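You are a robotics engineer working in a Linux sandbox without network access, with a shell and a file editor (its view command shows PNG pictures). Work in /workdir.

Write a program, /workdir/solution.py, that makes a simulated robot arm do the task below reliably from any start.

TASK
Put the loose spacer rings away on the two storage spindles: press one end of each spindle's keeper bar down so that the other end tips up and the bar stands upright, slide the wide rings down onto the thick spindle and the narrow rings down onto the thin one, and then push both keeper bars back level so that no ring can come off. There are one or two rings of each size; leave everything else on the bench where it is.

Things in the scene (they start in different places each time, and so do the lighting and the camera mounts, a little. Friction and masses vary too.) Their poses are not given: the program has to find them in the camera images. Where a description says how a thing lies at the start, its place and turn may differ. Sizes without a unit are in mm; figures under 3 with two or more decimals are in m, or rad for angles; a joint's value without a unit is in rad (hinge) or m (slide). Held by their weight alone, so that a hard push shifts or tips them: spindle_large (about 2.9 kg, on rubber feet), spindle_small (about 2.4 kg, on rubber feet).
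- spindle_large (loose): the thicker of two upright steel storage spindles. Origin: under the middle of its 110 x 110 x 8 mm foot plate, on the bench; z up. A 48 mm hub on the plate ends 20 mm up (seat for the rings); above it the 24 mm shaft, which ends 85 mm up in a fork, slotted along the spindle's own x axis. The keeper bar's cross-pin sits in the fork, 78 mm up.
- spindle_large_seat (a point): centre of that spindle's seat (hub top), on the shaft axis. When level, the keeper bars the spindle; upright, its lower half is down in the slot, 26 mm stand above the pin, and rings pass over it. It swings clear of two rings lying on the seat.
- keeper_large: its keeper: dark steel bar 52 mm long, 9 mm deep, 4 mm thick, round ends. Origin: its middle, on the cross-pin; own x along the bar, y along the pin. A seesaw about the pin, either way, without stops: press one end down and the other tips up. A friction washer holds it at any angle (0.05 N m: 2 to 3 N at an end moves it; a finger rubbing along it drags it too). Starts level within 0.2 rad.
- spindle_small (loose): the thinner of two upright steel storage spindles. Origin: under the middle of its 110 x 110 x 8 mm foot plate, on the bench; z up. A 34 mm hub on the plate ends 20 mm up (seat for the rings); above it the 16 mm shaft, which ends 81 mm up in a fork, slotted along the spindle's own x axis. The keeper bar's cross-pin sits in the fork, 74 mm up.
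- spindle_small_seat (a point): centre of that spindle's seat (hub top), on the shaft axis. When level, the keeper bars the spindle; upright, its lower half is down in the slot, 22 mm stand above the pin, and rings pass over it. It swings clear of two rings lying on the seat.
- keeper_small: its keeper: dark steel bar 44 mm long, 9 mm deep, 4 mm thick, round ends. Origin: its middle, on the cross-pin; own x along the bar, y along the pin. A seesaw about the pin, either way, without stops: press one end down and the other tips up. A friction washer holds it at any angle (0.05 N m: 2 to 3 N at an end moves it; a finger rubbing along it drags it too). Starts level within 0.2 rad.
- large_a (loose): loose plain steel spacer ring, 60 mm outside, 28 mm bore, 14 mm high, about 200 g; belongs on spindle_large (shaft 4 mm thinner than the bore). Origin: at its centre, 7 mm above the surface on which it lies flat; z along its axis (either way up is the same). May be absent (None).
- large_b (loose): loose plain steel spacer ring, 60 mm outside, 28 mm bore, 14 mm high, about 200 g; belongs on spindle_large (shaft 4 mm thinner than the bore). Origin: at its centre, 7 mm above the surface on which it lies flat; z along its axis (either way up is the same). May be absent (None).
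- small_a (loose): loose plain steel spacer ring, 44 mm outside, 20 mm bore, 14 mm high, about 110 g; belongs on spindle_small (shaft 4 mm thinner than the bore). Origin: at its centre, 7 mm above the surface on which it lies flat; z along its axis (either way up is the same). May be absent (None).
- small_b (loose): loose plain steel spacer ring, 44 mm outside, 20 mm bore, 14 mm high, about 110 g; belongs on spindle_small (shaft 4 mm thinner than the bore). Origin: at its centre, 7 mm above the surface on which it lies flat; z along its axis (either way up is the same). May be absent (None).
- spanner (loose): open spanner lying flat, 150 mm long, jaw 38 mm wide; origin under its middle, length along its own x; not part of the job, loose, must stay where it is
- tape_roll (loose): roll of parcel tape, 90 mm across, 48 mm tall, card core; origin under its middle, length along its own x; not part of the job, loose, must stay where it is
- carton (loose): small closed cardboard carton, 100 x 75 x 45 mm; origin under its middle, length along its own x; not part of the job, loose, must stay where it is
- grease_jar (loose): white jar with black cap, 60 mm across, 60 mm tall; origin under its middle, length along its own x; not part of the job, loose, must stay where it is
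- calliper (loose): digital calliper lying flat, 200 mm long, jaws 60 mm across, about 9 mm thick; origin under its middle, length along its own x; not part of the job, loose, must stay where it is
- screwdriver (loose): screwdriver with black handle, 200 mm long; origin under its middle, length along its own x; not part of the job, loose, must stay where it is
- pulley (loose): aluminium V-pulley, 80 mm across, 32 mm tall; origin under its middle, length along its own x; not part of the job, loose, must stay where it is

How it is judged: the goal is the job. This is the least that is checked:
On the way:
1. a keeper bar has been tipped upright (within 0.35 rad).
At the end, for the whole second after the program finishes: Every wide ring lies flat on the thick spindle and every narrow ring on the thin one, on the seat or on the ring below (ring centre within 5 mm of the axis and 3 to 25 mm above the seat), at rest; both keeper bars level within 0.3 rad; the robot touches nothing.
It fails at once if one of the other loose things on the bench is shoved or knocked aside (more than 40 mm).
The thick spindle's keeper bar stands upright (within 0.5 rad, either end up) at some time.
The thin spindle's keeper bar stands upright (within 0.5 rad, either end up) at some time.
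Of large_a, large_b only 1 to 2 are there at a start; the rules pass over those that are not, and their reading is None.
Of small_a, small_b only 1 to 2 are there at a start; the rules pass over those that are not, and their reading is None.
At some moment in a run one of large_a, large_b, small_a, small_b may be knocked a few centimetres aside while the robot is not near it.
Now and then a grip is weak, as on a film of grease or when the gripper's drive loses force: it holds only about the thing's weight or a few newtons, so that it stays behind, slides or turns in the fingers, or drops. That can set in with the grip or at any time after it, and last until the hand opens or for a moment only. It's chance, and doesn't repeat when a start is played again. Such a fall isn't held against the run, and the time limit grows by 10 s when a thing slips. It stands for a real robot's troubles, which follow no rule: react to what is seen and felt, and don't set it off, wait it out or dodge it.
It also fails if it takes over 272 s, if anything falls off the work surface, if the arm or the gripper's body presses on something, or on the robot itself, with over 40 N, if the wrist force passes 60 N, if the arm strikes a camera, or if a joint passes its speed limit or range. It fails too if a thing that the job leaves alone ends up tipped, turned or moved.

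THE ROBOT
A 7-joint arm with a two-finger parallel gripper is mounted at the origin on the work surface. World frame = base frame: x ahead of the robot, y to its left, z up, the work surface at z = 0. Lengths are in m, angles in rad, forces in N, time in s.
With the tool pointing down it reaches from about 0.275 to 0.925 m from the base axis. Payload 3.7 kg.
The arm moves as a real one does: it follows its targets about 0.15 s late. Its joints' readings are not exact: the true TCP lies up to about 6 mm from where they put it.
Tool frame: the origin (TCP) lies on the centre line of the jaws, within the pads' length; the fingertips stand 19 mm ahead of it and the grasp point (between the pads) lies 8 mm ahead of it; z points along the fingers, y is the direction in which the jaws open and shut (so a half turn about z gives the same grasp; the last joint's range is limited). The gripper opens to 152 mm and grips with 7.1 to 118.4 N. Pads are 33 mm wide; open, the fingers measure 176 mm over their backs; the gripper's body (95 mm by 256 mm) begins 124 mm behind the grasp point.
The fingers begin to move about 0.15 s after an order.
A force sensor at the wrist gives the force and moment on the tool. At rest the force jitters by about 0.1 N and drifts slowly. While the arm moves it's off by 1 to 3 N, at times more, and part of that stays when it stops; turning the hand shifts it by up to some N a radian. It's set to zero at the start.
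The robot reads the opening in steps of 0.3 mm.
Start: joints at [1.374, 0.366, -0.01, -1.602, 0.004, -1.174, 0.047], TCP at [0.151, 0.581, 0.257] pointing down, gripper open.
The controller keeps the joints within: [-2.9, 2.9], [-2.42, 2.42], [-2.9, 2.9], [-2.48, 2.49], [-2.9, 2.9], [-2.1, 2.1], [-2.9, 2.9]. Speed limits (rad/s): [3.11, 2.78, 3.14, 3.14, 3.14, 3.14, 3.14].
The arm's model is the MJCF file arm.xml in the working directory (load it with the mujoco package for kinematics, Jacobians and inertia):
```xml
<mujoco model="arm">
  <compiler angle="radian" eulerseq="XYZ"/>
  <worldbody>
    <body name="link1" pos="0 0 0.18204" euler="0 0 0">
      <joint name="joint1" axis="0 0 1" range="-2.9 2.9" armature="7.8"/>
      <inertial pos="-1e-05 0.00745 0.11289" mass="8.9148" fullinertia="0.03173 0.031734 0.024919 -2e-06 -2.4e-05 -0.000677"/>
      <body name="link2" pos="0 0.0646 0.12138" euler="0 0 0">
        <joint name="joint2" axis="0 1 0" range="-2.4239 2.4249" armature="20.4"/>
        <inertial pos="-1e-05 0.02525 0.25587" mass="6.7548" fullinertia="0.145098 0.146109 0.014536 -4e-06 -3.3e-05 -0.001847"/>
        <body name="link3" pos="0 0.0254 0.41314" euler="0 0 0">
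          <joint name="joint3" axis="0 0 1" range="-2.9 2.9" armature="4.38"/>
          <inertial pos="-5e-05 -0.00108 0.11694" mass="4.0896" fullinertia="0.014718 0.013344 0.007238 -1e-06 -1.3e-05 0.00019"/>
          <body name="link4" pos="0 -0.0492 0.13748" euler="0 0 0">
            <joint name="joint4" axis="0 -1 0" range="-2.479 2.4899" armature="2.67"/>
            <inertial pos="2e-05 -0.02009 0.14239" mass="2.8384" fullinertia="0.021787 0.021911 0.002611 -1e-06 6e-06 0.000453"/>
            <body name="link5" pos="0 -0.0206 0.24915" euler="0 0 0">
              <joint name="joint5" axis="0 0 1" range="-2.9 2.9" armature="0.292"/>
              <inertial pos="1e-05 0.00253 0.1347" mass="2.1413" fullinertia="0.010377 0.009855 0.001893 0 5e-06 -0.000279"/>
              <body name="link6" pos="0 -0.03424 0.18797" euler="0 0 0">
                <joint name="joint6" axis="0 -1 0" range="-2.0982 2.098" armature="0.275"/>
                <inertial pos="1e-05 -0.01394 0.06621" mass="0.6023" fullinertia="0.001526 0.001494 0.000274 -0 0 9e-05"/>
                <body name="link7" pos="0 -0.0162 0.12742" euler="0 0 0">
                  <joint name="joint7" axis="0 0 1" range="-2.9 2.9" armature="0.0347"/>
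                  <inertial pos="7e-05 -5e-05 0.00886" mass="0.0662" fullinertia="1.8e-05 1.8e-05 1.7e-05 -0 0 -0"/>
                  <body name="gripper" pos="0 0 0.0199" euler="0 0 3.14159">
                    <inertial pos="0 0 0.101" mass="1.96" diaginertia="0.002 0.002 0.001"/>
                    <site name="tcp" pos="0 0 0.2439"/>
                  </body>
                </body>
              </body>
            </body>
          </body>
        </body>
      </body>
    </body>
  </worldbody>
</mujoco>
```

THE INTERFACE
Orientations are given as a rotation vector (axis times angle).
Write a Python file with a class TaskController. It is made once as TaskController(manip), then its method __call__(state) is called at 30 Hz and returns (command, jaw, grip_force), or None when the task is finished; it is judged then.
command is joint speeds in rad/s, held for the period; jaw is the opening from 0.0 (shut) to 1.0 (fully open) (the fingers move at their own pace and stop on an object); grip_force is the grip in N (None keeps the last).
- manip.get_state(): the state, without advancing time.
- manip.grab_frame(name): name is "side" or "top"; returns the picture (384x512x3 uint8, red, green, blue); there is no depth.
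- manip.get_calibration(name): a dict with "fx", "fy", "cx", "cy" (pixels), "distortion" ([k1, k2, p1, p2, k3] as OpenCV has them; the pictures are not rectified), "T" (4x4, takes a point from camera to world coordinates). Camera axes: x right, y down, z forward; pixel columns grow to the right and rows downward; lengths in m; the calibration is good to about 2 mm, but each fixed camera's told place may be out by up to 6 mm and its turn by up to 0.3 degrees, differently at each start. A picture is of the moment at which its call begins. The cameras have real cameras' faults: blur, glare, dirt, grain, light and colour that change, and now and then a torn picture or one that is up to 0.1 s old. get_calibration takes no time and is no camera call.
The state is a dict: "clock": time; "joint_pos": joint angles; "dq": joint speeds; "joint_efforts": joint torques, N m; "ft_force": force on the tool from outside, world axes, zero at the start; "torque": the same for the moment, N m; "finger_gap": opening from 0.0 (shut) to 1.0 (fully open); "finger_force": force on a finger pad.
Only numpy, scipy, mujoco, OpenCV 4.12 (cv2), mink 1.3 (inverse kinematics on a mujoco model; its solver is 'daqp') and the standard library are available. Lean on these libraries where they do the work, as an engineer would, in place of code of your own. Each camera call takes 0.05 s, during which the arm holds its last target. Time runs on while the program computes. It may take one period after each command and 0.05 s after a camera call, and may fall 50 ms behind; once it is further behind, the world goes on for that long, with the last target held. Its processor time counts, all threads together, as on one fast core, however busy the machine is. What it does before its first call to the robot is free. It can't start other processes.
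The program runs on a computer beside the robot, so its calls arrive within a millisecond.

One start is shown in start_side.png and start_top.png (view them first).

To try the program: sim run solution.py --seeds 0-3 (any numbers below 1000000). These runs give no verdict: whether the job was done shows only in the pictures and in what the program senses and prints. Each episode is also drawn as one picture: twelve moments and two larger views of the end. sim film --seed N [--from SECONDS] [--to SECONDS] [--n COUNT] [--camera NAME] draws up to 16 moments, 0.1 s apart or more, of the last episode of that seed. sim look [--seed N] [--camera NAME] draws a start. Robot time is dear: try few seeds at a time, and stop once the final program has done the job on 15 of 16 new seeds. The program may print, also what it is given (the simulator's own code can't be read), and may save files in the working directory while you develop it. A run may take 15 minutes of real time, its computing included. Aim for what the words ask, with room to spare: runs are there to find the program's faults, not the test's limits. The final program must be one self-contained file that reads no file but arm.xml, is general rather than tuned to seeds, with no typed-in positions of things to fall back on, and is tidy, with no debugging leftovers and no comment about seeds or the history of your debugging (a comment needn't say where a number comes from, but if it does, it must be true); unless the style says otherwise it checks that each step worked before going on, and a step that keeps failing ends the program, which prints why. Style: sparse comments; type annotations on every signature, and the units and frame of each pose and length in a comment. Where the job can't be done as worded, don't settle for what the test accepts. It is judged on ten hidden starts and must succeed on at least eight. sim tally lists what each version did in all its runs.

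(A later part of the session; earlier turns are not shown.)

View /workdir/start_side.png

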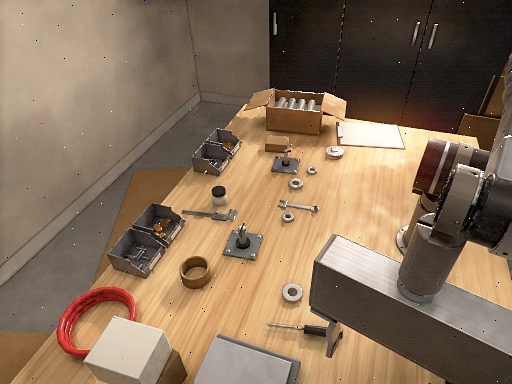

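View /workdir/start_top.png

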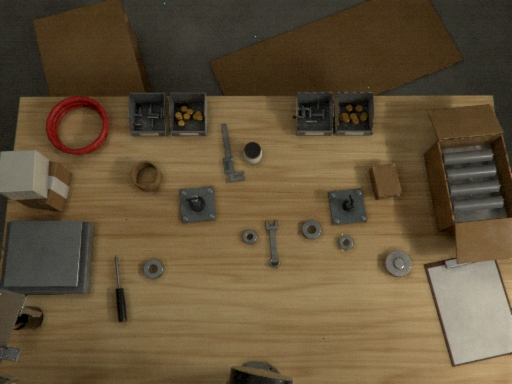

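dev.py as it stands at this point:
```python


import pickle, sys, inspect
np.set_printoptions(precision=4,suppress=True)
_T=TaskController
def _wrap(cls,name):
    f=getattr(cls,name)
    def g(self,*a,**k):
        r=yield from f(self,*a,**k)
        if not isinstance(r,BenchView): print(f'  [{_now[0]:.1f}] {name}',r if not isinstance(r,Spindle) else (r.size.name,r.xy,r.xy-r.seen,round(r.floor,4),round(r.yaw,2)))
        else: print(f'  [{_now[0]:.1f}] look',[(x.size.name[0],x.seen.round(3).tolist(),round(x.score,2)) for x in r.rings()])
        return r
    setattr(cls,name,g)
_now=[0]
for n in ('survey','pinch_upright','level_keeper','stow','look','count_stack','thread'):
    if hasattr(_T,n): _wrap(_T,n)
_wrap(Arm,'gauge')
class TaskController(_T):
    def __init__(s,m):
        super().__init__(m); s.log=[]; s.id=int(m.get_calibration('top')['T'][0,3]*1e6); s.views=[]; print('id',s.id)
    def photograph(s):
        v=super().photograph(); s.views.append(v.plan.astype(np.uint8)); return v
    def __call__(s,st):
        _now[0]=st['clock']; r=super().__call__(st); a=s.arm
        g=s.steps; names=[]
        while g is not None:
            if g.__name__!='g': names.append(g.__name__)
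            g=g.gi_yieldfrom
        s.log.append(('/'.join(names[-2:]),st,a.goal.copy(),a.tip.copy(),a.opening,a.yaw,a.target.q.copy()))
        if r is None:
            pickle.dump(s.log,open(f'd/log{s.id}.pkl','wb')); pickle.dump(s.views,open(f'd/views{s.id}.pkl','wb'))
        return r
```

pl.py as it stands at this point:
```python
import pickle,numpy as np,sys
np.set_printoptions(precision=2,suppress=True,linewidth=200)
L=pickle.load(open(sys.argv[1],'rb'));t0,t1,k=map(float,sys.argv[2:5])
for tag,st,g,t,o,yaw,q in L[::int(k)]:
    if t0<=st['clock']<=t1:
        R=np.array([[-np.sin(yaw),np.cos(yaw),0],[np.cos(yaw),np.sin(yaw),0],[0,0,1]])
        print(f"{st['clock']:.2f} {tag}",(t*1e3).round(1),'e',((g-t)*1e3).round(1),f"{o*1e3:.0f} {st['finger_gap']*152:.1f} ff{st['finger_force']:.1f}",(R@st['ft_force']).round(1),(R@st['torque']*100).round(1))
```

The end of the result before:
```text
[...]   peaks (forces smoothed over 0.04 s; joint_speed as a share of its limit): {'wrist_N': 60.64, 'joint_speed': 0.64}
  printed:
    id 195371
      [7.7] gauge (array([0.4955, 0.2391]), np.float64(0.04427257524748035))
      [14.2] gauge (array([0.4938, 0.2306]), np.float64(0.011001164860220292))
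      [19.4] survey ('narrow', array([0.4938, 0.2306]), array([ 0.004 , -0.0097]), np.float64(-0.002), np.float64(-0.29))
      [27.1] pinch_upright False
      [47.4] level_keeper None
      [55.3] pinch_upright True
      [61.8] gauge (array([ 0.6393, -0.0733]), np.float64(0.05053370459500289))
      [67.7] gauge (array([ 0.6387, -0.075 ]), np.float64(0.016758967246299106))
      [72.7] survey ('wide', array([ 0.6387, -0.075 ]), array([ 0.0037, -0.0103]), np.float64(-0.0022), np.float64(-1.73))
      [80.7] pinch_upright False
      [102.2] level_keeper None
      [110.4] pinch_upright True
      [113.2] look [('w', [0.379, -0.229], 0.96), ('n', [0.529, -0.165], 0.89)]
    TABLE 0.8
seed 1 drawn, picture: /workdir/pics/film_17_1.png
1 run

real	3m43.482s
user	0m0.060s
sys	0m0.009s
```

```bash
cd /workdir; sim film --seed 1 --from 20 --to 35 --n 16 --camera side
```

View /workdir/pics/film_17_1.png

```text
picture: /workdir/pics/part_0_1.png
```

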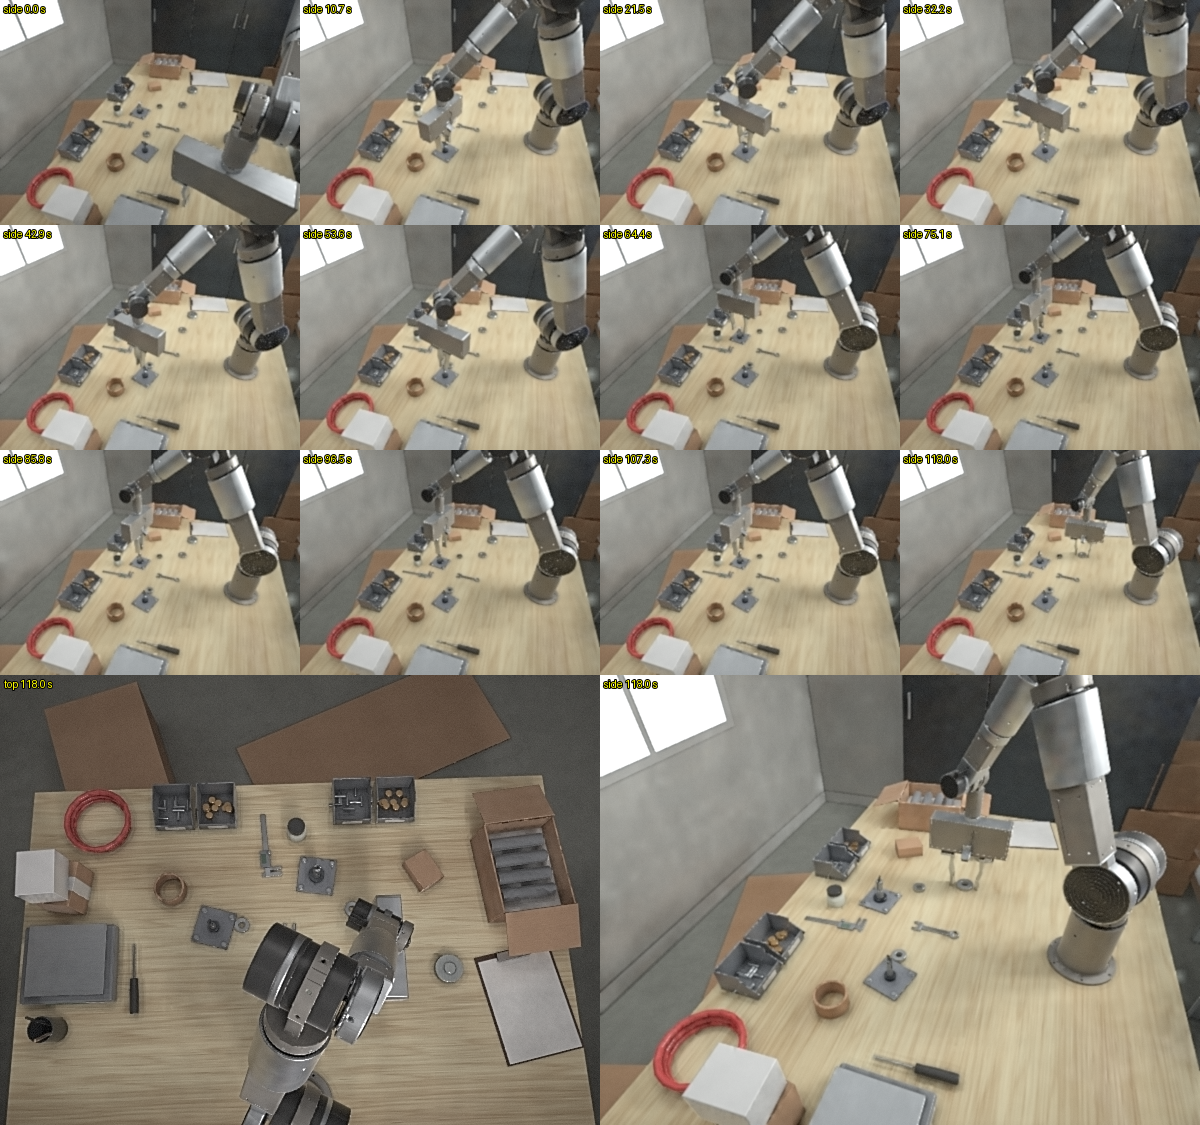

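```bash
cd /workdir; python - <<'E'
s=open('dev.py').read()
s=s.replace("print('id',s.id)","print('id',s.id); s.f=open(f'd/log{s.id}.pkl','wb')")
s=s.replace("s.views.append(v.plan.astype(np.uint8)); return v","s.views.append(v.plan.astype(np.uint8)); pickle.dump(s.views,open(f'd/views{s.id}.pkl','wb')); return v")
s=s.replace("s.log.append((","pickle.dump((").replace("a.target.q.copy()))","a.target.q.copy()),s.f); s.f.flush()")
s=s[:s.index("        if r is None:")]+"        return r\n"
open('dev.py','w').write(s)
s=open('pl.py').read()
s=s.replace("L=pickle.load(open(sys.argv[1],'rb'));","""f=open(sys.argv[1],'rb');L=[]
try:
    while 1: L.append(pickle.load(f))
except Exception: pass
""")
open('pl.py','w').write(s)
E
cat > e3.py <<'E'

_B=TaskController
class TaskController(_B):
    def job(s):
        a=s.arm
        v=s.photograph()
        p,ang=v.plates()[0]
        sp=yield from s.survey(p,ang); s.spindles.append(sp)
        yield from s.raise_keeper(sp)
E
cat p1.py p2.py p3.py dev.py e3.py > exp.py; time sim run exp.py --seeds 1; python pl.py d/log195371.pkl 18.3 42 3 | cut -c1-150
```

```text
seed 1: ran (58.07 s, 0.15 s of it while the program computed)
  peaks (forces smoothed over 0.04 s; joint_speed as a share of its limit): {'wrist_N': 22.96, 'joint_speed': 0.64}
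  printed:
    id 195371
      [7.7] gauge (array([0.4955, 0.2391]), np.float64(0.044272850957538745))
      [14.2] gauge (array([0.4938, 0.2306]), np.float64(0.011001141490467603))
      [19.4] survey ('narrow', array([0.4938, 0.2306]), array([ 0.004 , -0.0097]), np.float64(-0.002), np.float64(-0.29))
      [27.1] pinch_upright False
      [48.8] level_keeper None
      [56.8] pinch_upright True
seed 1 drawn, picture: /workdir/pics/film_18_1.png
1 run
18.30 survey/lower [494.4 231.1  83.3] e [-0.6 -0.5 -2.7] 0 0.5 ff0.0 [0.3 0.4 0.1] [ 1.7 -0.4 -0.3]
18.40 survey/lower [494.4 231.1  82.1] e [-0.6 -0.5 -2.7] 0 0.5 ff0.0 [-0.   0.4  0.2] [ 1.7  0.5 -0.3]
18.50 survey/lower [494.4 231.   80.9] e [-0.6 -0.5 -2.7] 0 0.5 ff0.0 [ 0.1 -0.4  0.5] [ 2.  -0.1  0.2]
18.60 survey/lower [494.4 231.   79.7] e [-0.6 -0.5 -2.7] 0 0.5 ff0.0 [ 0.1 -0.2  0.1] [1.4 0.5 0.6]
18.70 survey/rise [494.5 231.   78.8] e [-0.7 -0.5  3.8] 0 0.5 ff8.8 [-0.7 -1.6 17.6] [ 63.1 -21.2   0.3]
18.80 survey/rise [494.5 231.   78.8] e [-0.7 -0.5  6.4] 0 0.5 ff9.1 [-0.8 -1.7 18.3] [ 62.1 -20.6   0.6]
18.90 survey/rise [494.3 231.   78.8] e [-0.5 -0.4  8.8] 0 0.5 ff8.1 [ 2.3  1.9 16.7] [-40.5  69.7  -1. ]
19.00 survey/rise [494.  230.8  79.1] e [-0.2 -0.2 11.1] 0 0.5 ff2.1 [4.8 4.8 4.6] [-103.5  102.4   -1.2]
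19.10 rise/move [489.7 228.6  80.3] e [ 4.1  2.  12.8] 0 0.5 ff0.0 [ 0.1 -0.2 -0.8] [ 2.9 -2.4 -0.9]
19.20 rise/move [489.4 228.4  84.4] e [ 4.4  2.1 17.2] 0 0.5 ff0.0 [-0.5 -0.4 -0.7] [ 2.6 -0.2 -0.5]
19.30 rise/move [491.4 229.5  92.2] e [ 2.4  1.  16.3] 0 0.5 ff0.0 [-0.2  0.3 -1.5] [0.2 0.9 0.3]
19.40 come_down/move [493.1 230.5 101.8] e [-0.6  1.3  8.3] 42 0.5 ff0.0 [-0.8  1.   0.4] [ 0.7  0.2 -0.2]
19.50 come_down/move [494.2 231.2 108.4] e [-7.3  6.2  6.6] 42 0.5 ff0.0 [0.7 0.3 1. ] [-1.8  3.6  0.5]
19.60 come_down/move [492.4 231.3 112. ] e [-11.1  11.4   7.9] 42 11.1 ff0.0 [-1.   0.5  0.2] [-5.5 -7.8  0.2]
19.70 come_down/move [488.1 235.9 116.7] e [-8.1  7.8  3.7] 42 32.3 ff0.0 [-1.4 -0.6  0.7] [ 2.1 -2.7  0.1]
19.80 come_down/move [484.7 241.5 121. ] e [-3.4 -0.2 -7.5] 42 40.8 ff0.0 [-0.1  0.4  0.9] [12.8  3.2 -0.3]
19.90 come_down/move [483.9 243.5 121.7] e [ -0.6  -6.3 -19.5] 42 41.8 ff0.0 [ 0.  -0.9  0.3] [14.7 -1.1 -0.1]
20.00 come_down/move [486.2 244.1 118.1] e [ -1.4 -10.3 -25.1] 42 42.1 ff0.0 [0.3 0.3 2.2] [-3.2  2.9 -0.1]
20.10 tare/wait [485.7 241.8 106.7] e [ -0.5  -8.7 -15.7] 42 42.1 ff0.0 [ 1.2 -1.  -1. ] [6.  2.  0.3]
20.20 tare/wait [484.8 237.5  96.5] e [ 0.4 -4.4 -5.5] 42 42.1 ff0.0 [ 1.  -0.6 -0.5] [ 3.2 -3.4  0.3]
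20.30 tare/wait [485.1 234.8  92.7] e [ 0.1 -1.6 -1.7] 42 42.1 ff0.0 [-0.2  0.  -1.1] [ 1.4 -3.4 -0.3]
20.40 tare/wait [485.9 233.9  92.2] e [-0.7 -0.8 -1.2] 42 42.1 ff0.0 [ 0.2 -0.  -0.2] [ 1.  -0.3  0.4]
20.50 tare/wait [486.2 233.4  92.1] e [-1.  -0.2 -1.1] 42 42.1 ff0.0 [ 0.3  0.2 -0.1] [ 2.1 -0.5 -0.3]
20.60 raise_keeper/lower [486.3 233.   92. ] e [-1.1  0.1 -2.7] 42 42.1 ff0.0 [-0.   0.   0.1] [ 1.5  0.2 -0.3]
20.70 raise_keeper/lower [486.5 232.9  91.8] e [-1.3  0.2 -4.9] 42 42.1 ff0.0 [-0.1  0.4  1.4] [ 2.3 -0.8 -0.5]
20.80 raise_keeper/lower [486.6 232.9  89.9] e [-1.4  0.3 -5.6] 42 42.1 ff0.0 [-0.4  0.1  0.4] [ 1.5  0.2 -0.2]
20.90 raise_keeper/lower [486.3 232.7  87.1] e [-1.1  0.5 -5.3] 42 42.1 ff0.0 [-1.1 -0.  -0.5] [ 2.3 -0.4 -0.3]
21.00 raise_keeper/lower [486.2 232.6  84.4] e [-1.   0.6 -5. ] 42 42.1 ff0.0 [0.6 0.  0.1] [ 1.7  0.4 -0.2]
21.10 raise_keeper/lower [486.2 232.5  81.8] e [-1.   0.6 -5. ] 42 42.1 ff0.0 [0.  0.3 0.1] [ 1.6  0.3 -0.8]
21.20 raise_keeper/lower [486.3 232.5  79.4] e [-1.1  0.6 -5. ] 42 42.1 ff0.0 [ 0.5  0.1 -0.5] [ 1.9 -0.2 -0.7]
21.30 raise_keeper/lower [486.3 232.5  76.9] e [-1.1  0.6 -5.1] 42 42.1 ff0.0 [0.5 0.2 0.3] [ 2.   0.9 -0.1]
21.40 raise_keeper/lower [486.3 232.5  74.4] e [-1.1  0.6 -5.1] 42 42.1 ff1.5 [-0.6 -0.6  2.9] [-1.6 -2.   0.2]
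21.50 raise_keeper/lower [486.5 232.6  72.1] e [-1.3  0.5 -5.3] 42 42.1 ff1.6 [-0.8 -0.1  3.2] [-16.  -25.1  -1.3]
21.60 raise_keeper/lower [486.4 232.6  69.6] e [-1.3  0.5 -5.3] 42 42.1 ff1.6 [-1.4 -0.   3.6] [-10.5 -22.7  -2.5]
21.70 raise_keeper/lower [486.  232.8  67. ] e [-0.9  0.3 -5.2] 42 42.1 ff1.5 [-1.1 -0.2  4.2] [ -2.3 -29.9  -2.2]
21.80 raise_keeper/lower [485.9 232.9  64.4] e [-0.7  0.2 -5.1] 42 42.1 ff1.4 [ 0.1 -0.2  4.4] [  8.1 -12.8  -3.3]
21.90 raise_keeper/lower [486.1 233.1  61.9] e [-1.   0.1 -5.1] 42 42.1 ff1.3 [-0.9 -0.8  4.2] [-1.6 -6.8 -0.2]
22.00 raise_keeper/lower [486.4 233.2  59.4] e [-1.2 -0.  -5.1] 42 42.1 ff1.1 [-0.3  0.7  2.7] [-26.8  -5.8  -1.3]
22.10 raise_keeper/lower [486.5 233.2  56.9] e [-1.3 -0.1 -4.9] 42 42.1 ff0.9 [0.6 1.7 2.5] [-47.7   0.3  -0.2]
22.20 raise_keeper/lower [486.4 233.1  54.4] e [-1.2  0.  -2.4] 42 42.1 ff0.9 [0.2 1.9 1.9] [-51.3   3.7   0.2]
22.30 raise_keeper/lower [486.1 233.   52.9] e [-1.   0.2 -0.9] 42 42.1 ff0.9 [0.4 2.1 2. ] [-50.4   7.1   0.3]
22.40 raise_keeper/set_gap [486.1 232.9  52.6] e [-0.9  0.2 -0.6] 58 42.1 ff0.8 [0.4 1.6 2.1] [-46.7   4.1  -0.2]
22.50 raise_keeper/set_gap [486.  232.9  52.5] e [-0.8  0.2 -0.5] 58 42.9 ff0.0 [ 0.2 -0.1  1. ] [1.2 3.6 0.3]
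22.60 raise_keeper/set_gap [485.5 233.   52.4] e [-0.3  0.1 -0.4] 58 55.0 ff0.0 [ 0.3 -0.2  0.6] [ 2.2 -1.4 -0.1]
22.70 raise_keeper/rise [485.5 233.   52.4] e [-0.3  0.1  2.1] 58 57.6 ff0.0 [ 0.3 -0.1  0.4] [2.  1.7 0.9]
22.80 raise_keeper/rise [485.5 233.   52.4] e [-0.3  0.1  4.6] 58 57.8 ff0.0 [ 0.4 -0.1  0.4] [ 1.4 -0.2 -0.1]
22.90 raise_keeper/rise [485.2 232.9  52.4] e [0.  0.3 7.1] 58 58.1 ff0.0 [1.  0.9 0.7] [-5.   8.1 -0.2]
23.00 raise_keeper/rise [482.6 231.5  52.7] e [2.6 1.7 9.3] 58 58.1 ff0.0 [ 0.3 -0.1  0.2] [ 1.1 -0.8  1.2]
23.10 rise/move [481.1 230.7  55.2] e [ 4.1  2.4 11.4] 58 58.1 ff0.0 [ 0.5 -0.6 -1. ] [0.1 1.6 0.2]
23.20 rise/move [481.9 231.2  60. ] e [ 3.3  2.  18.3] 58 58.1 ff0.0 [ 0.7  1.  -0.9] [-0.   0.2 -0.8]
23.30 rise/move [483.2 232.   68.6] e [ 1.9  1.1 23.6] 58 58.1 ff0.0 [ 0.6  0.1 -0. ] [0.7 1.4 1. ]
23.40 rise/move [484.4 232.8  81.5] e [ 0.8  0.4 20.5] 58 58.1 ff0.0 [-0.6 -0.3  0.1] [ 1.1 -0.6 -0.4]
23.50 come_down/move [485.7 233.6  94.8] e [-0.3 -0.1  9.5] 56 58.1 ff0.0 [-0.7  0.6 -0. ] [1.6 1.  0.5]
23.60 come_down/move [486.4 234.1 103.2] e [0.5 3.2 5.3] 56 58.1 ff0.0 [-0.2  0.   1.4] [ 2.6 -0.6 -0.2]
23.70 come_down/move [486.9 234.4 106.7] e [1.7 6.8 6. ] 56 56.8 ff0.0 [ 0.1 -0.2 -0.5] [ 5.1 -4.7 -0.1]
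23.80 come_down/move [489.1 235.7 110.2] e [-0.   5.   0.8] 56 56.0 ff0.0 [-1.1  1.2  0.3] [-5.1 -6.6 -0.7]
23.90 come_down/move [490.8 238.5 112.4] e [ -0.1  -1.1 -10.5] 56 56.0 ff0.0 [0.8 0.3 0.7] [-3.   8.1 -0.3]
24.00 come_down/move [491.1 239.2 112.2] e [  1.5  -5.9 -21.7] 56 56.0 ff0.0 [-0.5 -1.9  1. ] [ 24.4 -20.1  -0.4]
24.10 come_down/move [496.4 241.4 107. ] e [ -2.6 -10.7 -23.5] 56 56.0 ff0.0 [ 1.6 -0.   2.2] [-5.5 18.7  0.8]
24.20 tare/wait [495.6 238.6  95. ] e [ -1.8  -8.  -12. ] 56 56.0 ff0.0 [-0.4 -0.   0.5] [ 2.5 -2.4  0.3]
24.30 tare/wait [493.9 234.8  86.6] e [-0.1 -4.3 -3.6] 56 56.0 ff0.0 [-0.5  0.8 -0.9] [ 3.6 -5.1  0.1]
24.40 tare/wait [493.9 233.2  84.3] e [-0.1 -2.7 -1.3] 56 56.0 ff0.0 [ 0.2  0.  -0.7] [ 1.8 -1.8  1.2]
24.50 tare/wait [494.3 232.5  84.1] e [-0.5 -1.9 -1.1] 56 56.0 ff0.0 [0.4 0.5 0. ] [ 0.8 -0.1 -0.6]
24.60 tare/wait [494.4 231.9  83.9] e [-0.6 -1.4 -0.9] 56 56.0 ff0.0 [ 0.3 -0.  -0.1] [ 1.8 -0.6  0.1]
24.70 pinch_upright/close [494.4 231.6  83.8] e [-0.6 -1.  -0.8] 51 56.0 ff0.0 [0.7 0.1 0.1] [ 1.1 -0.1  0.2]
24.80 pinch_upright/close [494.4 231.4  83.7] e [-0.6 -0.8 -0.7] 46 55.5 ff0.0 [ 0.5  0.  -0. ] [ 1.4 -0.3  0. ]
24.90 pinch_upright/close [494.4 231.3  83.7] e [-0.6 -0.7 -0.7] 41 51.6 ff0.0 [ 0.4  0.1 -0. ] [ 1.7  0.5 -0.6]
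25.00 pinch_upright/close [494.4 231.2  83.7] e [-0.6 -0.7 -0.7] 36 46.7 ff0.0 [0.3 0.2 0.2] [2.  0.3 0.3]
25.10 pinch_upright/close [494.4 231.2  83.7] e [-0.6 -0.7 -0.7] 31 41.6 ff0.0 [0.3 0.2 0.1] [ 1.8 -0.1  0.4]
25.20 pinch_upright/close [494.4 231.2  83.7] e [-0.6 -0.6 -0.7] 26 36.7 ff0.0 [0.4 0.2 0.2] [1.2 0.7 0.1]
25.30 pinch_upright/close [494.2 231.2  83.6] e [-0.4 -0.6 -0.6] 21 31.8 ff2.2 [ 0.7 -4.   1.5] [126.9  10.8  -0.5]
25.40 pinch_upright/close [493.5 231.1  83.4] e [ 0.3 -0.6 -0.4] 16 28.9 ff7.0 [  4.3 -13.8  11.7] [408.4 119.2  -3.8]
25.50 pinch_upright/close [493.5 231.2  83.4] e [ 0.3 -0.6 -0.4] 11 28.7 ff7.1 [  4.2 -14.4  11.6] [419.1 112.5  -3.5]
25.60 pinch_upright/close [493.5 231.2  83.4] e [ 0.3 -0.6 -0.4] 6 28.7 ff7.1 [  4.4 -14.   11.7] [414.1 113.7  -3.9]
25.70 pinch_upright/close [493.5 231.2  83.4] e [ 0.3 -0.6 -0.4] 4 28.7 ff7.1 [  4.3 -14.1  11.7] [416.4 113.7  -3.8]
25.80 pinch_upright/close [493.5 231.2  83.4] e [ 0.3 -0.6 -0.4] 4 28.7 ff7.1 [  4.4 -14.1  11.7] [414.7 113.8  -2.8]
25.90 pinch_upright/close [493.5 231.2  83.4] e [ 0.3 -0.6 -0.4] 4 28.7 ff7.1 [  4.4 -14.1  11.8] [415.8 113.6  -3.2]
26.00 pinch_upright/set_gap [493.5 231.2  83.4] e [ 0.3 -0.6 -0.4] 40 28.7 ff7.1 [  4.4 -14.1  11.7] [415.1 114.3  -3.2]
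26.10 pinch_upright/set_gap [493.7 231.1  83.4] e [ 0.1 -0.6 -0.4] 40 29.7 ff3.8 [ 3.6 -7.3  6.8] [225.1  72.5   0. ]
26.20 pinch_upright/set_gap [494.  230.7  83.4] e [-0.2 -0.1 -0.4] 40 38.5 ff0.0 [-1.  -0.3 -0.6] [  3.8 -18.2  -0.4]
26.30 pinch_upright/rise [494.  230.8  83.4] e [-0.2 -0.2  2.1] 40 39.8 ff0.0 [ 0.8 -0.2  0.1] [4.  5.4 0.6]
26.40 pinch_upright/rise [494.  230.8  83.4] e [-0.2 -0.2  4.6] 40 40.0 ff0.0 [ 0.2  0.3 -0.1] [-0.2 -2.1  0.3]
26.50 pinch_upright/rise [493.9 230.7  83.4] e [-0.1 -0.2  7.1] 40 40.0 ff0.0 [ 1.2  0.8 -0.4] [-5.8  9.5  0.1]
26.60 pinch_upright/rise [491.2 229.3  83.5] e [2.6 1.3 9.5] 40 40.0 ff0.0 [ 0.5 -0.2 -1.2] [ 2.5 -1.   0.5]
26.70 rise/move [489.8 228.6  85.8] e [ 4.   2.  12.2] 40 40.0 ff0.0 [-0.5 -1.1 -0.5] [ 5.7 -3.4  0. ]
26.80 rise/move [491.5 229.5  91.1] e [ 2.3  1.1 19.9] 40 40.0 ff0.0 [-0.4 -0.3 -0.3] [-1.1  2.7 -0.6]
26.90 rise/move [492.4 230.1 100.3] e [ 1.4  0.5 26.7] 40 40.0 ff0.0 [ 0.3 -1.1  0.6] [1.2 0.2 0.4]
27.00 rise/move [493.3 230.6 114.7] e [ 0.5 -0.1 25.3] 40 40.0 ff0.0 [ 0.5 -0.   1. ] [1.  0.5 0.1]
27.10 rise/move [494.2 231.2 130.3] e [-0.4 -0.7 14.7] 40 40.0 ff0.0 [-0.6 -0.6  1.1] [ 2.   0.4 -0.4]
27.20 come_down/move [494.9 231.6 141.5] e [3.5 0.1 3.5] 80 40.0 ff0.0 [ 0.3 -0.1  1.8] [6.4 1.1 0.1]
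27.30 come_down/move [496.3 231.9 145.9] e [11.2  1.9 -0.9] 80 40.8 ff0.0 [ 0.1 -1.4 -1.4] [18.2 -1.2  1.2]
27.40 come_down/move [502.7 233.6 150.1] e [ 9.3  1.2 -5.1] 80 57.3 ff0.0 [ 0.2 -0.6  1.4] [ 7.6 -3.8  0.5]
27.50 come_down/move [510.2 235.2 150.1] e [ 2.2 -1.3 -9.7] 80 75.9 ff0.0 [0.3 0.7 1.3] [-6.6  5.6  0.5]
27.60 come_down/move [512.4 234.8 146.2] e [  1.   -3.1 -18.1] 80 79.5 ff0.0 [1.2 1.3 0.7] [-6.4  8.6  0.1]
27.70 come_down/move [514.8 234.3 140.3] e [ -0.1  -5.6 -28.6] 80 80.0 ff0.0 [0.4 0.5 2.5] [ 2.2  3.1 -0.4]
27.80 come_down/move [518.7 233.4 127.9] e [ -2.8  -7.5 -31.8] 80 80.0 ff0.0 [-0.9 -0.4  1.2] [-3.   7.   0.4]
27.90 come_down/move [518.6 229.8 111.3] e [ -1.9  -5.7 -25.3] 80 80.0 ff0.0 [-0.3  0.1 -0.4] [ 3.7 -2.8  0.2]
28.00 tare/wait [519.  226.8  96.8] e [ -2.2  -3.1 -12.8] 80 80.0 ff0.0 [-0.8  0.9 -0.7] [-1.4 -0.3 -0.8]
28.10 tare/wait [518.3 224.5  87.8] e [-1.5 -0.8 -3.8] 80 80.0 ff0.0 [ 0.6  0.6 -0.8] [ 2.3 -2.5  0.5]
28.20 tare/wait [517.7 223.9  85.5] e [-0.9 -0.2 -1.5] 80 80.0 ff1.7 [ 1.2 -3.1  4. ] [107.6  22.3  -2.7]
28.30 tare/wait [517.6 223.9  85.1] e [-0.8 -0.2 -1.1] 80 80.0 ff1.6 [ 0.5 -2.9  3.8] [109.7  10.3  -1.2]
28.40 tare/wait [517.6 223.9  84.9] e [-0.8 -0.2 -0.9] 80 80.0 ff1.7 [ 0.3 -2.9  4. ] [111.8   9.9  -1.7]
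28.50 level_keeper/close [517.6 223.9  84.8] e [-0.8 -0.2 -0.8] 76 80.0 ff1.7 [ 0.4 -3.   4.1] [114.2   8.   -1.1]
28.60 level_keeper/close [517.6 223.9  84.7] e [-0.8 -0.1 -0.7] 70 80.0 ff1.8 [ 0.2 -3.   4.1] [115.2   8.5  -1.4]
28.70 level_keeper/close [516.6 224.   84.4] e [ 0.2 -0.3 -0.4] 64 76.7 ff7.4 [  0.9 -15.   12.4] [467.5  29.9  -1.9]
28.80 level_keeper/close [516.2 224.1  84.3] e [ 0.6 -0.4 -0.3] 58 76.2 ff7.1 [  1.5 -14.   14.4] [452.1  37.9  -2.5]
28.90 level_keeper/close [516.2 224.1  84.3] e [ 0.6 -0.4 -0.3] 52 75.9 ff7.1 [  1.5 -14.1  14.3] [455.3  36.3  -1.9]
29.00 level_keeper/close [516.2 224.1  84.3] e [ 0.6 -0.4 -0.3] 46 75.9 ff7.1 [  1.5 -14.   14.4] [454.3  36.5  -2.9]
29.10 level_keeper/close [516.2 224.1  84.3] e [ 0.6 -0.4 -0.3] 40 75.9 ff7.1 [  1.5 -14.1  14.2] [454.9  36.6  -2.7]
29.20 level_keeper/close [516.2 224.1  84.3] e [ 0.6 -0.4 -0.3] 34 75.9 ff7.1 [  1.5 -14.   14.4] [454.9  36.9  -2.5]
29.30 level_keeper/close [516.2 224.1  84.3] e [ 0.6 -0.4 -0.3] 28 75.9 ff7.1 [  1.5 -14.   14.3] [454.7  36.4  -2.3]
29.40 level_keeper/close [516.2 224.1  84.3] e [ 0.6 -0.4 -0.3] 22 75.9 ff7.1 [  1.6 -14.1  14.3] [455.1  36.2  -2.1]
29.50 level_keeper/close [516.2 224.1  84.3] e [ 0.6 -0.4 -0.3] 16 75.9 ff7.1 [  1.6 -14.   14.3] [455.2  36.6  -2.4]
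29.60 level_keeper/close [516.2 224.1  84.3] e [ 0.6 -0.4 -0.3] 16 75.9 ff7.1 [  1.6 -14.   14.4] [454.6  36.8  -2.5]
29.70 level_keeper/close [516.2 224.1  84.3] e [ 0.6 -0.4 -0.3] 16 75.9 ff7.1 [  1.6 -14.1  14.2] [454.5  36.6  -2.7]
29.80 level_keeper/rise [516.2 224.1  84.3] e [ 0.6 -0.4  0.6] 16 75.9 ff7.1 [  1.5 -14.   14.3] [454.9  37.2  -2.3]
29.90 level_keeper/rise [516.2 224.1  84.3] e [ 0.6 -0.4  3.1] 16 75.9 ff7.1 [  1.6 -14.   14.3] [454.2  37.3  -2.3]
30.00 level_keeper/rise [516.2 224.1  84.3] e [ 0.6 -0.4  5.6] 16 75.9 ff7.0 [  2.3 -13.1  13.8] [441.   49.6  -3.4]
30.10 level_keeper/rise [515.4 223.9  84.3] e [ 1.4 -0.2  8. ] 16 74.6 ff7.0 [  7.6 -13.5  12.6] [430.  205.8 -24.3]
30.20 rise/move [513.9 223.9  84.3] e [ 2.9 -0.2 10.2] 16 71.5 ff7.0 [ 11.8 -14.1  10.2] [434.4 322.2 -39.4]
30.30 rise/move [512.2 223.1  85.6] e [ 4.6  0.6 14.5] 16 63.8 ff6.9 [  8.7 -13.9  13.9] [438.3 217.8 -24. ]
30.40 rise/move [510.5 221.9  87.8] e [ 6.3  1.8 16.2] 16 29.4 ff1.8 [ 1.4 -5.2 -3.3] [140.8  12.    0.1]
30.50 come_down/move [511.9 221.9  92.6] e [ 1.4  4.1 14.1] 22 17.6 ff0.0 [ 0.1  0.9 -0.5] [-0.8  1.1 -0.3]
30.60 come_down/move [513.6 222.5  98.6] e [-9.   9.3 14.6] 22 17.0 ff0.0 [0.8 1.4 0.3] [-6.4  5.6  1.7]
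30.70 come_down/move [511.6 224.1 105.8] e [-16.7  13.7  14.7] 22 21.4 ff0.0 [-1.6  0.7 -0.9] [ -9.7 -14.1  -0.7]
30.80 come_down/move [507.5 231.6 116. ] e [-18.4   9.6   8.7] 22 21.9 ff0.0 [-1.3  0.6  2.2] [-3.6 -1.8 -0.8]
30.90 come_down/move [500.3 238.5 124.3] e [-11.2   2.2  -1.3] 22 21.9 ff0.0 [ 0.3 -0.5  1.9] [11.3  4.8 -0.1]
31.00 come_down/move [494.3 241.4 126.9] e [ -3.7  -4.  -13. ] 22 21.9 ff0.0 [ 0.4 -0.3  1.7] [ 9.3  9.8 -0.3]
31.10 come_down/move [490.6 239.8 124.4] e [  2.   -6.5 -21.9] 22 21.9 ff0.0 [-0.6 -0.3  0.5] [ 12.  -13.5   0.5]
31.20 come_down/move [491.4 239.7 117. ] e [  2.3  -8.9 -21.5] 22 21.9 ff0.0 [ 1.7 -0.3  1.3] [4.6 5.1 0.6]
31.30 tare/wait [492.1 236.3 105.5] e [  1.7  -5.8 -10.5] 22 21.9 ff0.0 [ 1.   0.1 -0.5] [ 2.  -0.3  0. ]
31.40 tare/wait [492.4 232.9  97.9] e [ 1.4 -2.3 -2.9] 22 21.9 ff0.0 [-0.3 -0.2 -0.2] [ 0.6 -3.6 -0.2]
31.50 tare/wait [493.4 231.4  95.9] e [ 0.4 -0.9 -0.9] 22 21.9 ff0.0 [-0.1 -0.1  0.1] [ 0.9 -1.2  0.1]
31.60 tare/wait [494.2 230.9  95.9] e [-0.4 -0.3 -0.9] 22 21.9 ff0.0 [ 0.1 -0.2  0.2] [0.8 1.1 0.5]
31.70 tare/wait [494.6 230.6  95.9] e [-0.8 -0.  -0.9] 22 21.9 ff0.0 [-0.  -0.5  0.2] [ 2.  -0.1  0.2]
31.80 level_keeper/lower [494.8 230.4  95.9] e [-1.   0.2 -2.1] 22 21.9 ff0.0 [ 0.1 -0.5  0.1] [ 2.3 -0.6  0.5]
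31.90 level_keeper/lower [495.3 230.5  95.9] e [-1.5  0.  -3.3] 22 21.9 ff0.0 [ 0.2 -0.2  0.2] [1.1 1.1 0.6]
32.00 level_keeper/lower [494.9 230.3  94.8] e [-1.1  0.3 -3.4] 22 21.9 ff0.0 [-0.  -0.3  0.2] [ 2.8 -0.5  0.5]
32.10 level_keeper/lower [494.5 230.1  93.1] e [-0.7  0.5 -2.9] 22 21.9 ff0.0 [ 0.2 -0.2 -0.2] [ 2.4 -0.3 -0.4]
32.20 level_keeper/lower [494.5 230.1  91.7] e [-0.7  0.5 -2.7] 22 21.9 ff0.0 [-0.2 -0.2  0.1] [ 1.9 -0.2  0.7]
32.30 level_keeper/lower [494.6 230.1  90.5] e [-0.8  0.5 -2.7] 22 21.9 ff0.0 [0.  0.1 0.4] [ 1.5  1.2 -0.2]
32.40 level_keeper/lower [494.7 230.1  89.3] e [-0.9  0.5 -2.7] 22 21.9 ff0.0 [ 0.3 -0.  -0.1] [1.8 0.7 0.4]
32.50 level_keeper/lower [494.7 230.1  88.2] e [-0.9  0.4 -2.8] 22 21.9 ff0.0 [ 0.2 -0.3  0.4] [1.8 0.6 0.2]
32.60 level_keeper/lower [494.8 230.1  87. ] e [-1.   0.4 -2.8] 22 21.9 ff0.6 [-0.4  0.3  1.6] [-10.8  -4.   -0.4]
32.70 level_keeper/lower [495.2 230.3  86. ] e [-1.4  0.3 -3. ] 22 21.9 ff1.1 [-0.6  1.2  3.4] [-42.9 -12.   -0.7]
32.80 level_keeper/lower [495.5 230.4  84.9] e [-1.7  0.1 -3.1] 22 21.9 ff1.1 [0.3 2.  3.4] [-63.9  -4.3  -0.7]
32.90 level_keeper/lower [495.6 230.5  83.7] e [-1.8  0.1 -3.1] 22 21.9 ff1.5 [0.3 3.2 4. ] [-87.7  -0.1  -0.5]
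33.00 level_keeper/lower [495.5 230.4  82.5] e [-1.7  0.1 -3.1] 22 21.9 ff1.8 [0.2 3.  4.5] [-102.5    3.7   -0.2]
33.10 level_keeper/lower [495.5 230.4  81.2] e [-1.7  0.2 -3. ] 22 21.9 ff2.1 [-0.1  3.7  4.4] [-116.9    3.9   -1.4]
33.20 level_keeper/lower [495.4 230.7  80.1] e [-1.6 -0.1 -3. ] 22 21.9 ff3.0 [-1.2  5.9  6.4] [-168.4  -29.5   -2.2]
33.30 level_keeper/lower [495.6 230.9  78.9] e [-1.7 -0.4 -3.1] 22 21.9 ff2.8 [-0.4  5.8  6.7] [-156.6  -11.3   -1.4]
33.40 level_keeper/lower [495.6 231.   77.7] e [-1.8 -0.5 -3.1] 22 21.9 ff2.7 [-0.4  5.4  5.6] [-153.    -4.8   -2.3]
33.50 level_keeper/lower [495.6 231.1  76.5] e [-1.8 -0.5 -3.1] 22 21.9 ff2.7 [-0.   5.   6.1] [-151.7   -1.2    0.4]
33.60 level_keeper/lower [495.6 231.1  75.3] e [-1.8 -0.5 -3.1] 22 21.9 ff2.7 [0.  4.9 5.9] [-150.7    0.7   -0.1]
33.70 level_keeper/lower [495.6 231.1  74.1] e [-1.8 -0.5 -2.6] 22 21.9 ff2.7 [0.6 5.3 6.3] [-150.2    1.4   -0.9]
33.80 level_keeper/lower [495.6 231.1  73. ] e [-1.8 -0.5 -1.5] 22 21.9 ff2.8 [0.2 5.6 5.9] [-153.     2.6   -0.3]
33.90 level_keeper/rise [495.6 231.1  72.5] e [-1.8 -0.5 -0.2] 22 21.9 ff2.8 [0.2 5.4 5.7] [-154.3    2.4   -0.3]
34.00 level_keeper/rise [495.6 231.1  72.5] e [-1.8 -0.5  2.4] 22 21.9 ff2.7 [0.1 5.4 6.4] [-152.2    0.4   -0.9]
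34.10 level_keeper/rise [495.6 231.1  72.5] e [-1.8 -0.5  4.9] 22 21.9 ff2.7 [0.1 5.3 6.4] [-152.2    1.2   -0.3]
34.20 level_keeper/rise [495.6 231.1  72.5] e [-1.8 -0.5  7.3] 22 21.9 ff2.8 [0.4 5.7 6.1] [-160.1    7.1   -1.2]
34.30 rise/move [495.3 230.9  72.5] e [-1.5 -0.3  9.5] 22 22.2 ff5.0 [3.9 9.8 6.7] [-272.7  111.5    4. ]
34.40 rise/move [494.6 230.6  73.2] e [-0.7 -0.1 16.6] 22 22.2 ff4.4 [6.8 8.8 5.3] [-242.4  184.1    8.3]
34.50 rise/move [490.9 229.4  75.9] e [ 2.9  1.2 28.7] 22 21.9 ff1.5 [ 3.8  3.7 -2. ] [-79.2  77.5   2.1]
34.60 rise/move [487.  227.4  84.2] e [ 6.8  3.2 37.7] 22 21.9 ff1.1 [-0.9  1.7 -4.7] [-49.9  -5.5  -1.1]
34.70 rise/move [488.4 228.3 101.3] e [ 5.4  2.3 35.4] 22 21.9 ff0.0 [-0.9  0.3  0.3] [-3.3  3.1 -0. ]
34.80 rise/move [489.8 229.2 118.8] e [ 4.   1.4 25.6] 22 21.9 ff0.0 [-1.2 -0.3  1.5] [-1.   2.4 -0.3]
34.90 come_down/move [490.7 229.7 132.5] e [ 1.2  2.1 12.5] 80 21.9 ff0.0 [-1.6  1.   0.6] [ 2.6 -0.2  0.5]
35.00 come_down/move [492.1 230.5 140.4] e [-8.7  6.8  4.6] 80 21.9 ff0.0 [-0.4  0.6  1.8] [-5.2  6.7  1.4]
35.10 come_down/move [491.4 231.9 143.8] e [-18.8  12.    1.2] 80 32.8 ff0.0 [-1.1  1.7  0.3] [ -8.  -12.   -0.1]
35.20 come_down/move [485.5 238.3 146.5] e [-19.6   9.5  -1.5] 80 53.7 ff0.0 [-0.7  0.9  0. ] [-8.4  4.1 -0.3]
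35.30 come_down/move [473.4 243.6 146.7] e [-7.8  4.1 -3.7] 80 74.4 ff0.0 [ 0.2 -0.6 -0.1] [14.8  1.2 -0.6]
35.40 come_down/move [467.7 247.5 146.2] e [ -1.2  -1.5 -13.3] 80 79.3 ff0.0 [ 1.  -1.1  0.9] [14.1  3.5 -0.5]
35.50 come_down/move [467.6 248.9 143.4] e [  0.3  -5.6 -26.1] 80 80.0 ff0.0 [-1.   1.   1.9] [ 2.4 -5.6 -0.5]
35.60 come_down/move [468.5 249.3 134.6] e [  0.9  -9.  -33.7] 80 80.0 ff0.0 [-0.4 -0.3  2.8] [ 3.6  2.2 -0.8]
35.70 come_down/move [468.3 248.2 118.5] e [  2.1 -10.  -29.9] 80 80.0 ff0.0 [-0.8  0.6  2.4] [5.1 1.9 0.3]
35.80 come_down/move [468.6 245.7 102.8] e [  2.2  -8.3 -18.8] 80 80.0 ff0.0 [ 0.7  0.5 -0.4] [ 2.4 -1.1 -0.2]
35.90 tare/wait [469.2 242.9  91.5] e [ 1.6 -5.5 -7.5] 80 80.0 ff0.0 [ 0.4 -0.5 -0.2] [ 1.6 -1.4 -0.3]
36.00 tare/wait [469.9 240.8  86.7] e [ 0.9 -3.4 -2.7] 80 80.0 ff0.0 [-0.4 -0.4 -0.2] [ 2.2 -1.2  0.7]
36.10 tare/wait [470.9 239.8  85.8] e [-0.1 -2.4 -1.8] 80 80.0 ff0.0 [ 0.  -0.2 -0.2] [ 1.3 -0.9  0.9]
36.20 tare/wait [471.4 239.2  85.7] e [-0.6 -1.8 -1.7] 80 80.0 ff0.0 [ 0.  -0.4  0.2] [ 1.  -0.3  0.2]
36.30 level_keeper/close [471.6 238.7  85.4] e [-0.8 -1.3 -1.4] 78 80.0 ff0.0 [ 0.2 -0.4  0.3] [ 1.5 -0.7  0.9]
36.40 level_keeper/close [471.5 238.4  85.1] e [-0.7 -1.  -1.1] 72 80.0 ff0.0 [-0.1  0.   0.3] [ 1.3 -0.4  0.8]
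36.50 level_keeper/close [471.4 238.3  84.8] e [-0.6 -0.9 -0.8] 66 78.2 ff0.0 [ 0.1 -0.   0.1] [1.4 0.2 0.2]
36.60 level_keeper/close [471.4 238.2  84.7] e [-0.6 -0.8 -0.7] 60 72.8 ff0.0 [-0.  -0.   0.1] [ 1.4 -0.2  0.3]
36.70 level_keeper/close [471.4 238.2  84.6] e [-0.6 -0.8 -0.6] 54 66.9 ff0.0 [-0.  -0.   0.2] [ 2.  -0.9  0.1]
36.80 level_keeper/close [471.3 238.2  84.6] e [-0.5 -0.8 -0.6] 48 60.9 ff0.0 [-0.  -0.1  0.1] [ 2.1  0.1 -0.2]
36.90 level_keeper/close [472.2 237.8  84.7] e [-1.4 -0.4 -0.7] 42 55.0 ff2.0 [-0.3  3.5  2.4] [-114.8    1.7   -0.4]
37.00 level_keeper/close [472.9 237.5  84.8] e [-2.1 -0.1 -0.8] 36 48.8 ff2.4 [0.3 4.9 5.7] [-146.    13.6    1. ]
37.10 level_keeper/close [473.  237.5  84.8] e [-2.2 -0.1 -0.8] 30 42.9 ff2.9 [-0.   4.4  7.5] [-139.4    3.5   -0.4]
37.20 level_keeper/close [472.9 237.5  84.8] e [-2.1 -0.1 -0.8] 24 36.9 ff2.8 [0.1 3.6 6.4] [-105.5    1.8   -0.6]
37.30 level_keeper/close [472.9 237.5  84.7] e [-2.1 -0.1 -0.7] 18 31.0 ff1.6 [0.1 4.2 0. ] [-113.1    2.7   -0.5]
37.40 level_keeper/close [472.9 237.5  84.7] e [-2.1 -0.1 -0.7] 16 24.8 ff1.4 [-0.   4.2  0.4] [-111.    -2.4   -1.3]
37.50 level_keeper/close [472.9 237.5  84.7] e [-2.1 -0.1 -0.7] 16 18.8 ff1.3 [0.1 3.9 0.6] [-104.4   -1.8   -0.9]
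37.60 level_keeper/close [472.8 237.5  84.7] e [-2.  -0.1 -0.7] 16 16.3 ff1.1 [0.  3.3 1. ] [-85.6  -0.4  -0.7]
37.70 level_keeper/rise [472.8 237.5  84.7] e [-2.  -0.1  1.8] 16 16.0 ff1.1 [-0.   3.2  1.1] [-84.2  -0.5  -0.8]
37.80 level_keeper/rise [472.8 237.5  84.7] e [-2.  -0.1  4.3] 16 16.0 ff1.1 [0.1 3.2 1.2] [-83.3  -0.6  -0.6]
37.90 level_keeper/rise [472.  237.1  84.7] e [-1.2  0.3  6.8] 16 16.0 ff1.2 [2.4 2.9 1.9] [-74.8  56.8   1.7]
38.00 level_keeper/rise [469.2 235.4  84.8] e [1.7 2.  9.2] 16 16.0 ff1.1 [1.7 2.3 0.5] [-70.5  46.2   0.7]
38.10 rise/move [466.3 233.8  86.8] e [ 4.5  3.6 11.1] 16 16.0 ff0.0 [-0.5 -0.7 -0.7] [ 4.3 -3.8 -1.4]
38.20 rise/move [467.4 234.5  91.4] e [ 3.4  2.9 12.1] 16 16.0 ff0.0 [ 0.8  0.8 -1.3] [ 0.1  1.6 -0. ]
38.30 come_down/move [469.5 235.7  98. ] e [2.7 2.  7.6] 22 16.0 ff0.0 [-0.5  0.1  0.6] [ 0.9  1.5 -1.1]
38.40 come_down/move [471.1 236.7 103.5] e [7.3 2.4 9.5] 22 16.0 ff0.0 [-0.2 -0.4  0. ] [ 3.7 -2.7 -0.9]
38.50 come_down/move [474.2 237.8 108.6] e [11.4  2.9 12.8] 22 20.7 ff0.0 [ 0.3 -0.3 -0.5] [10.6 -2.6 -0. ]
38.60 come_down/move [480.7 239.4 115.8] e [8.  2.  9.2] 22 21.9 ff0.0 [-0.1  0.5 -0.7] [ 1.1  0.2 -0. ]
38.70 come_down/move [487.2 241.  122.3] e [ 2.3 -1.1 -1.7] 22 21.9 ff0.0 [0.5 0.6 1.6] [-6.4  6.1  0.8]
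38.80 come_down/move [490.  241.  124.4] e [  1.3  -5.  -14.4] 22 21.9 ff0.0 [1.3 1.1 1.4] [-6.8 14.   0.2]
38.90 come_down/move [492.5 239.4 123.7] e [  0.6  -7.3 -24.3] 22 21.9 ff0.0 [-0.7 -1.7  0.5] [14.9 -7.4  0.3]
39.00 come_down/move [497.9 237.8 115.7] e [ -4.1  -7.2 -20.7] 22 21.9 ff0.0 [ 1.1 -0.9  1.2] [-6.7  7.8  0.6]
39.10 tare/wait [496.6 233.  103.9] e [-2.8 -2.4 -8.9] 22 21.9 ff0.0 [ 0.9 -0.3 -0.8] [ 1.  -5.7  0.6]
39.20 tare/wait [495.3 230.5  97.7] e [-1.5  0.1 -2.7] 22 21.9 ff0.0 [-0.  -0.5 -0.8] [ 2.  -4.4  0.1]
39.30 tare/wait [495.2 230.2  96.4] e [-1.4  0.3 -1.4] 22 21.9 ff0.0 [ 0.2 -0.3  0.2] [2.4 0.4 0.7]
39.40 tare/wait [495.2 230.2  96.2] e [-1.4  0.3 -1.2] 22 21.9 ff0.0 [ 0.2 -0.2  0.3] [ 1.8  0.5 -0.1]
39.50 level_keeper/lower [495.1 230.2  96.1] e [-1.3  0.4 -1.5] 22 21.9 ff0.0 [ 0.1 -0.2  0.2] [2.3 0.  0.8]
39.60 level_keeper/lower [495.  230.1  96. ] e [-1.2  0.4 -2.5] 22 21.9 ff0.0 [0.  0.  0.4] [ 2.   0.8 -0.1]
39.70 level_keeper/lower [495.1 230.2  95.6] e [-1.3  0.4 -3.4] 22 21.9 ff0.0 [ 0.4 -0.1  0.9] [0.9 0.9 0.1]
39.80 level_keeper/lower [494.9 230.3  94.2] e [-1.1  0.2 -3.2] 22 21.9 ff0.0 [ 0.8 -0.3  0.6] [ 3.1  0.3 -0. ]
39.90 level_keeper/lower [494.6 230.7  92.6] e [-0.8 -0.2 -2.8] 22 21.9 ff0.0 [-0.4 -0.4  0.1] [2.6 1.1 0.8]
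40.00 level_keeper/lower [494.5 230.7  91.2] e [-0.7 -0.2 -2.6] 22 21.9 ff0.0 [-0.1 -0.1 -0.1] [2.7 0.4 0.8]
40.10 level_keeper/lower [494.5 230.7  90.1] e [-0.7 -0.2 -2.7] 22 21.9 ff0.0 [-0.2 -0.2  0.2] [ 0.7  0.8 -0.6]
40.20 level_keeper/lower [494.5 230.7  88.9] e [-0.7 -0.2 -2.7] 22 21.9 ff0.0 [ 0.5 -0.3  0.4] [1.2 1.3 0.1]
40.30 level_keeper/lower [494.6 230.7  87.7] e [-0.7 -0.2 -2.7] 22 21.9 ff0.0 [0.2 0.  0.2] [2.  0.1 0.8]
40.40 level_keeper/lower [494.6 230.7  86.5] e [-0.8 -0.2 -2.7] 22 21.9 ff0.0 [ 0.1 -0.1  0.7] [1.8 0.3 0.4]
40.50 level_keeper/lower [494.6 230.7  85.4] e [-0.8 -0.2 -2.8] 22 21.9 ff2.0 [ 0.1 -0.4  4.5] [25.3 -1.3  0.7]
40.60 level_keeper/lower [494.2 230.7  84.4] e [-0.4 -0.1 -3. ] 22 21.9 ff3.8 [ 2.3 -4.8  7.7] [158.1  56.6  -2.5]
40.70 level_keeper/rise [493.7 230.6  83.3] e [ 0.1 -0.   4. ] 22 22.2 ff5.1 [ 4.7 -9.7 10.4] [291.2 137.7  -6.3]
40.80 level_keeper/rise [493.5 230.8  83. ] e [ 0.3 -0.2  6.8] 22 22.2 ff4.4 [ 3.2 -8.3  8.8] [250.4  83.5  -3.9]
40.90 level_keeper/rise [493.2 230.6  83.1] e [ 0.6 -0.   9.2] 22 21.9 ff2.9 [ 5.1 -3.5  6.3] [114.1 125.4  -7. ]
41.00 level_keeper/rise [491.9 229.6  83.2] e [ 1.9  0.9 11.6] 22 21.9 ff0.3 [1.5 1.8 0.7] [-22.3  16.2  -0.9]
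41.10 rise/move [489.1 228.2  85.8] e [ 4.7  2.4 12. ] 22 21.9 ff0.0 [-0.  -0.7  0.3] [ 7.1 -3.4  0.6]
41.20 rise/move [490.9 229.2  91.2] e [ 2.9  1.3 16.8] 22 21.9 ff0.0 [-0.2  0.6 -0.4] [-1.1  2.4 -0. ]
41.30 rise/move [492.2 230.   98.9] e [ 1.6  0.6 24. ] 22 21.9 ff0.0 [ 0.7  0.8 -0.2] [0.4 1.5 1. ]
41.40 rise/move [493.  230.5 111.2] e [ 0.8  0.1 25.6] 22 21.9 ff0.0 [-0.1 -0.9  0.9] [ 1.3 -0.1  0.6]
41.50 rise/move [494.  231.1 126.5] e [-0.2 -0.6 18. ] 22 21.9 ff0.0 [-0.5  1.4  0.5] [0.8 0.6 0.2]
41.60 come_down/move [494.9 231.7 139.3] e [ 1.  -0.6  5.7] 80 21.9 ff0.0 [-0.5  0.6  1.5] [ 1.5 -0.3 -0.8]
41.70 come_down/move [495.6 232.  145.3] e [ 8.9  1.  -0.3] 80 21.9 ff0.0 [-0.2 -1.2  1.3] [ 8.6 -7.1  0.5]
41.80 come_down/move [499.5 234.1 149.1] e [12.   0.5 -4.1] 80 32.8 ff0.0 [-0.2 -1.6  1.4] [17.  -1.1  0.6]
41.90 come_down/move [507.5 236.5 150.7] e [ 4.7 -2.2 -7.8] 80 53.7 ff0.0 [0.9 0.7 1.5] [-3.8  4.8  1. ]
42.00 come_down/move [511.7 236.8 147.8] e [  1.3  -4.2 -14.9] 80 74.4 ff0.0 [1.6 0.8 1.3] [-9.8 10.6  0.8]

real	1m56.244s
user	0m0.053s
sys	0m0.021s
```

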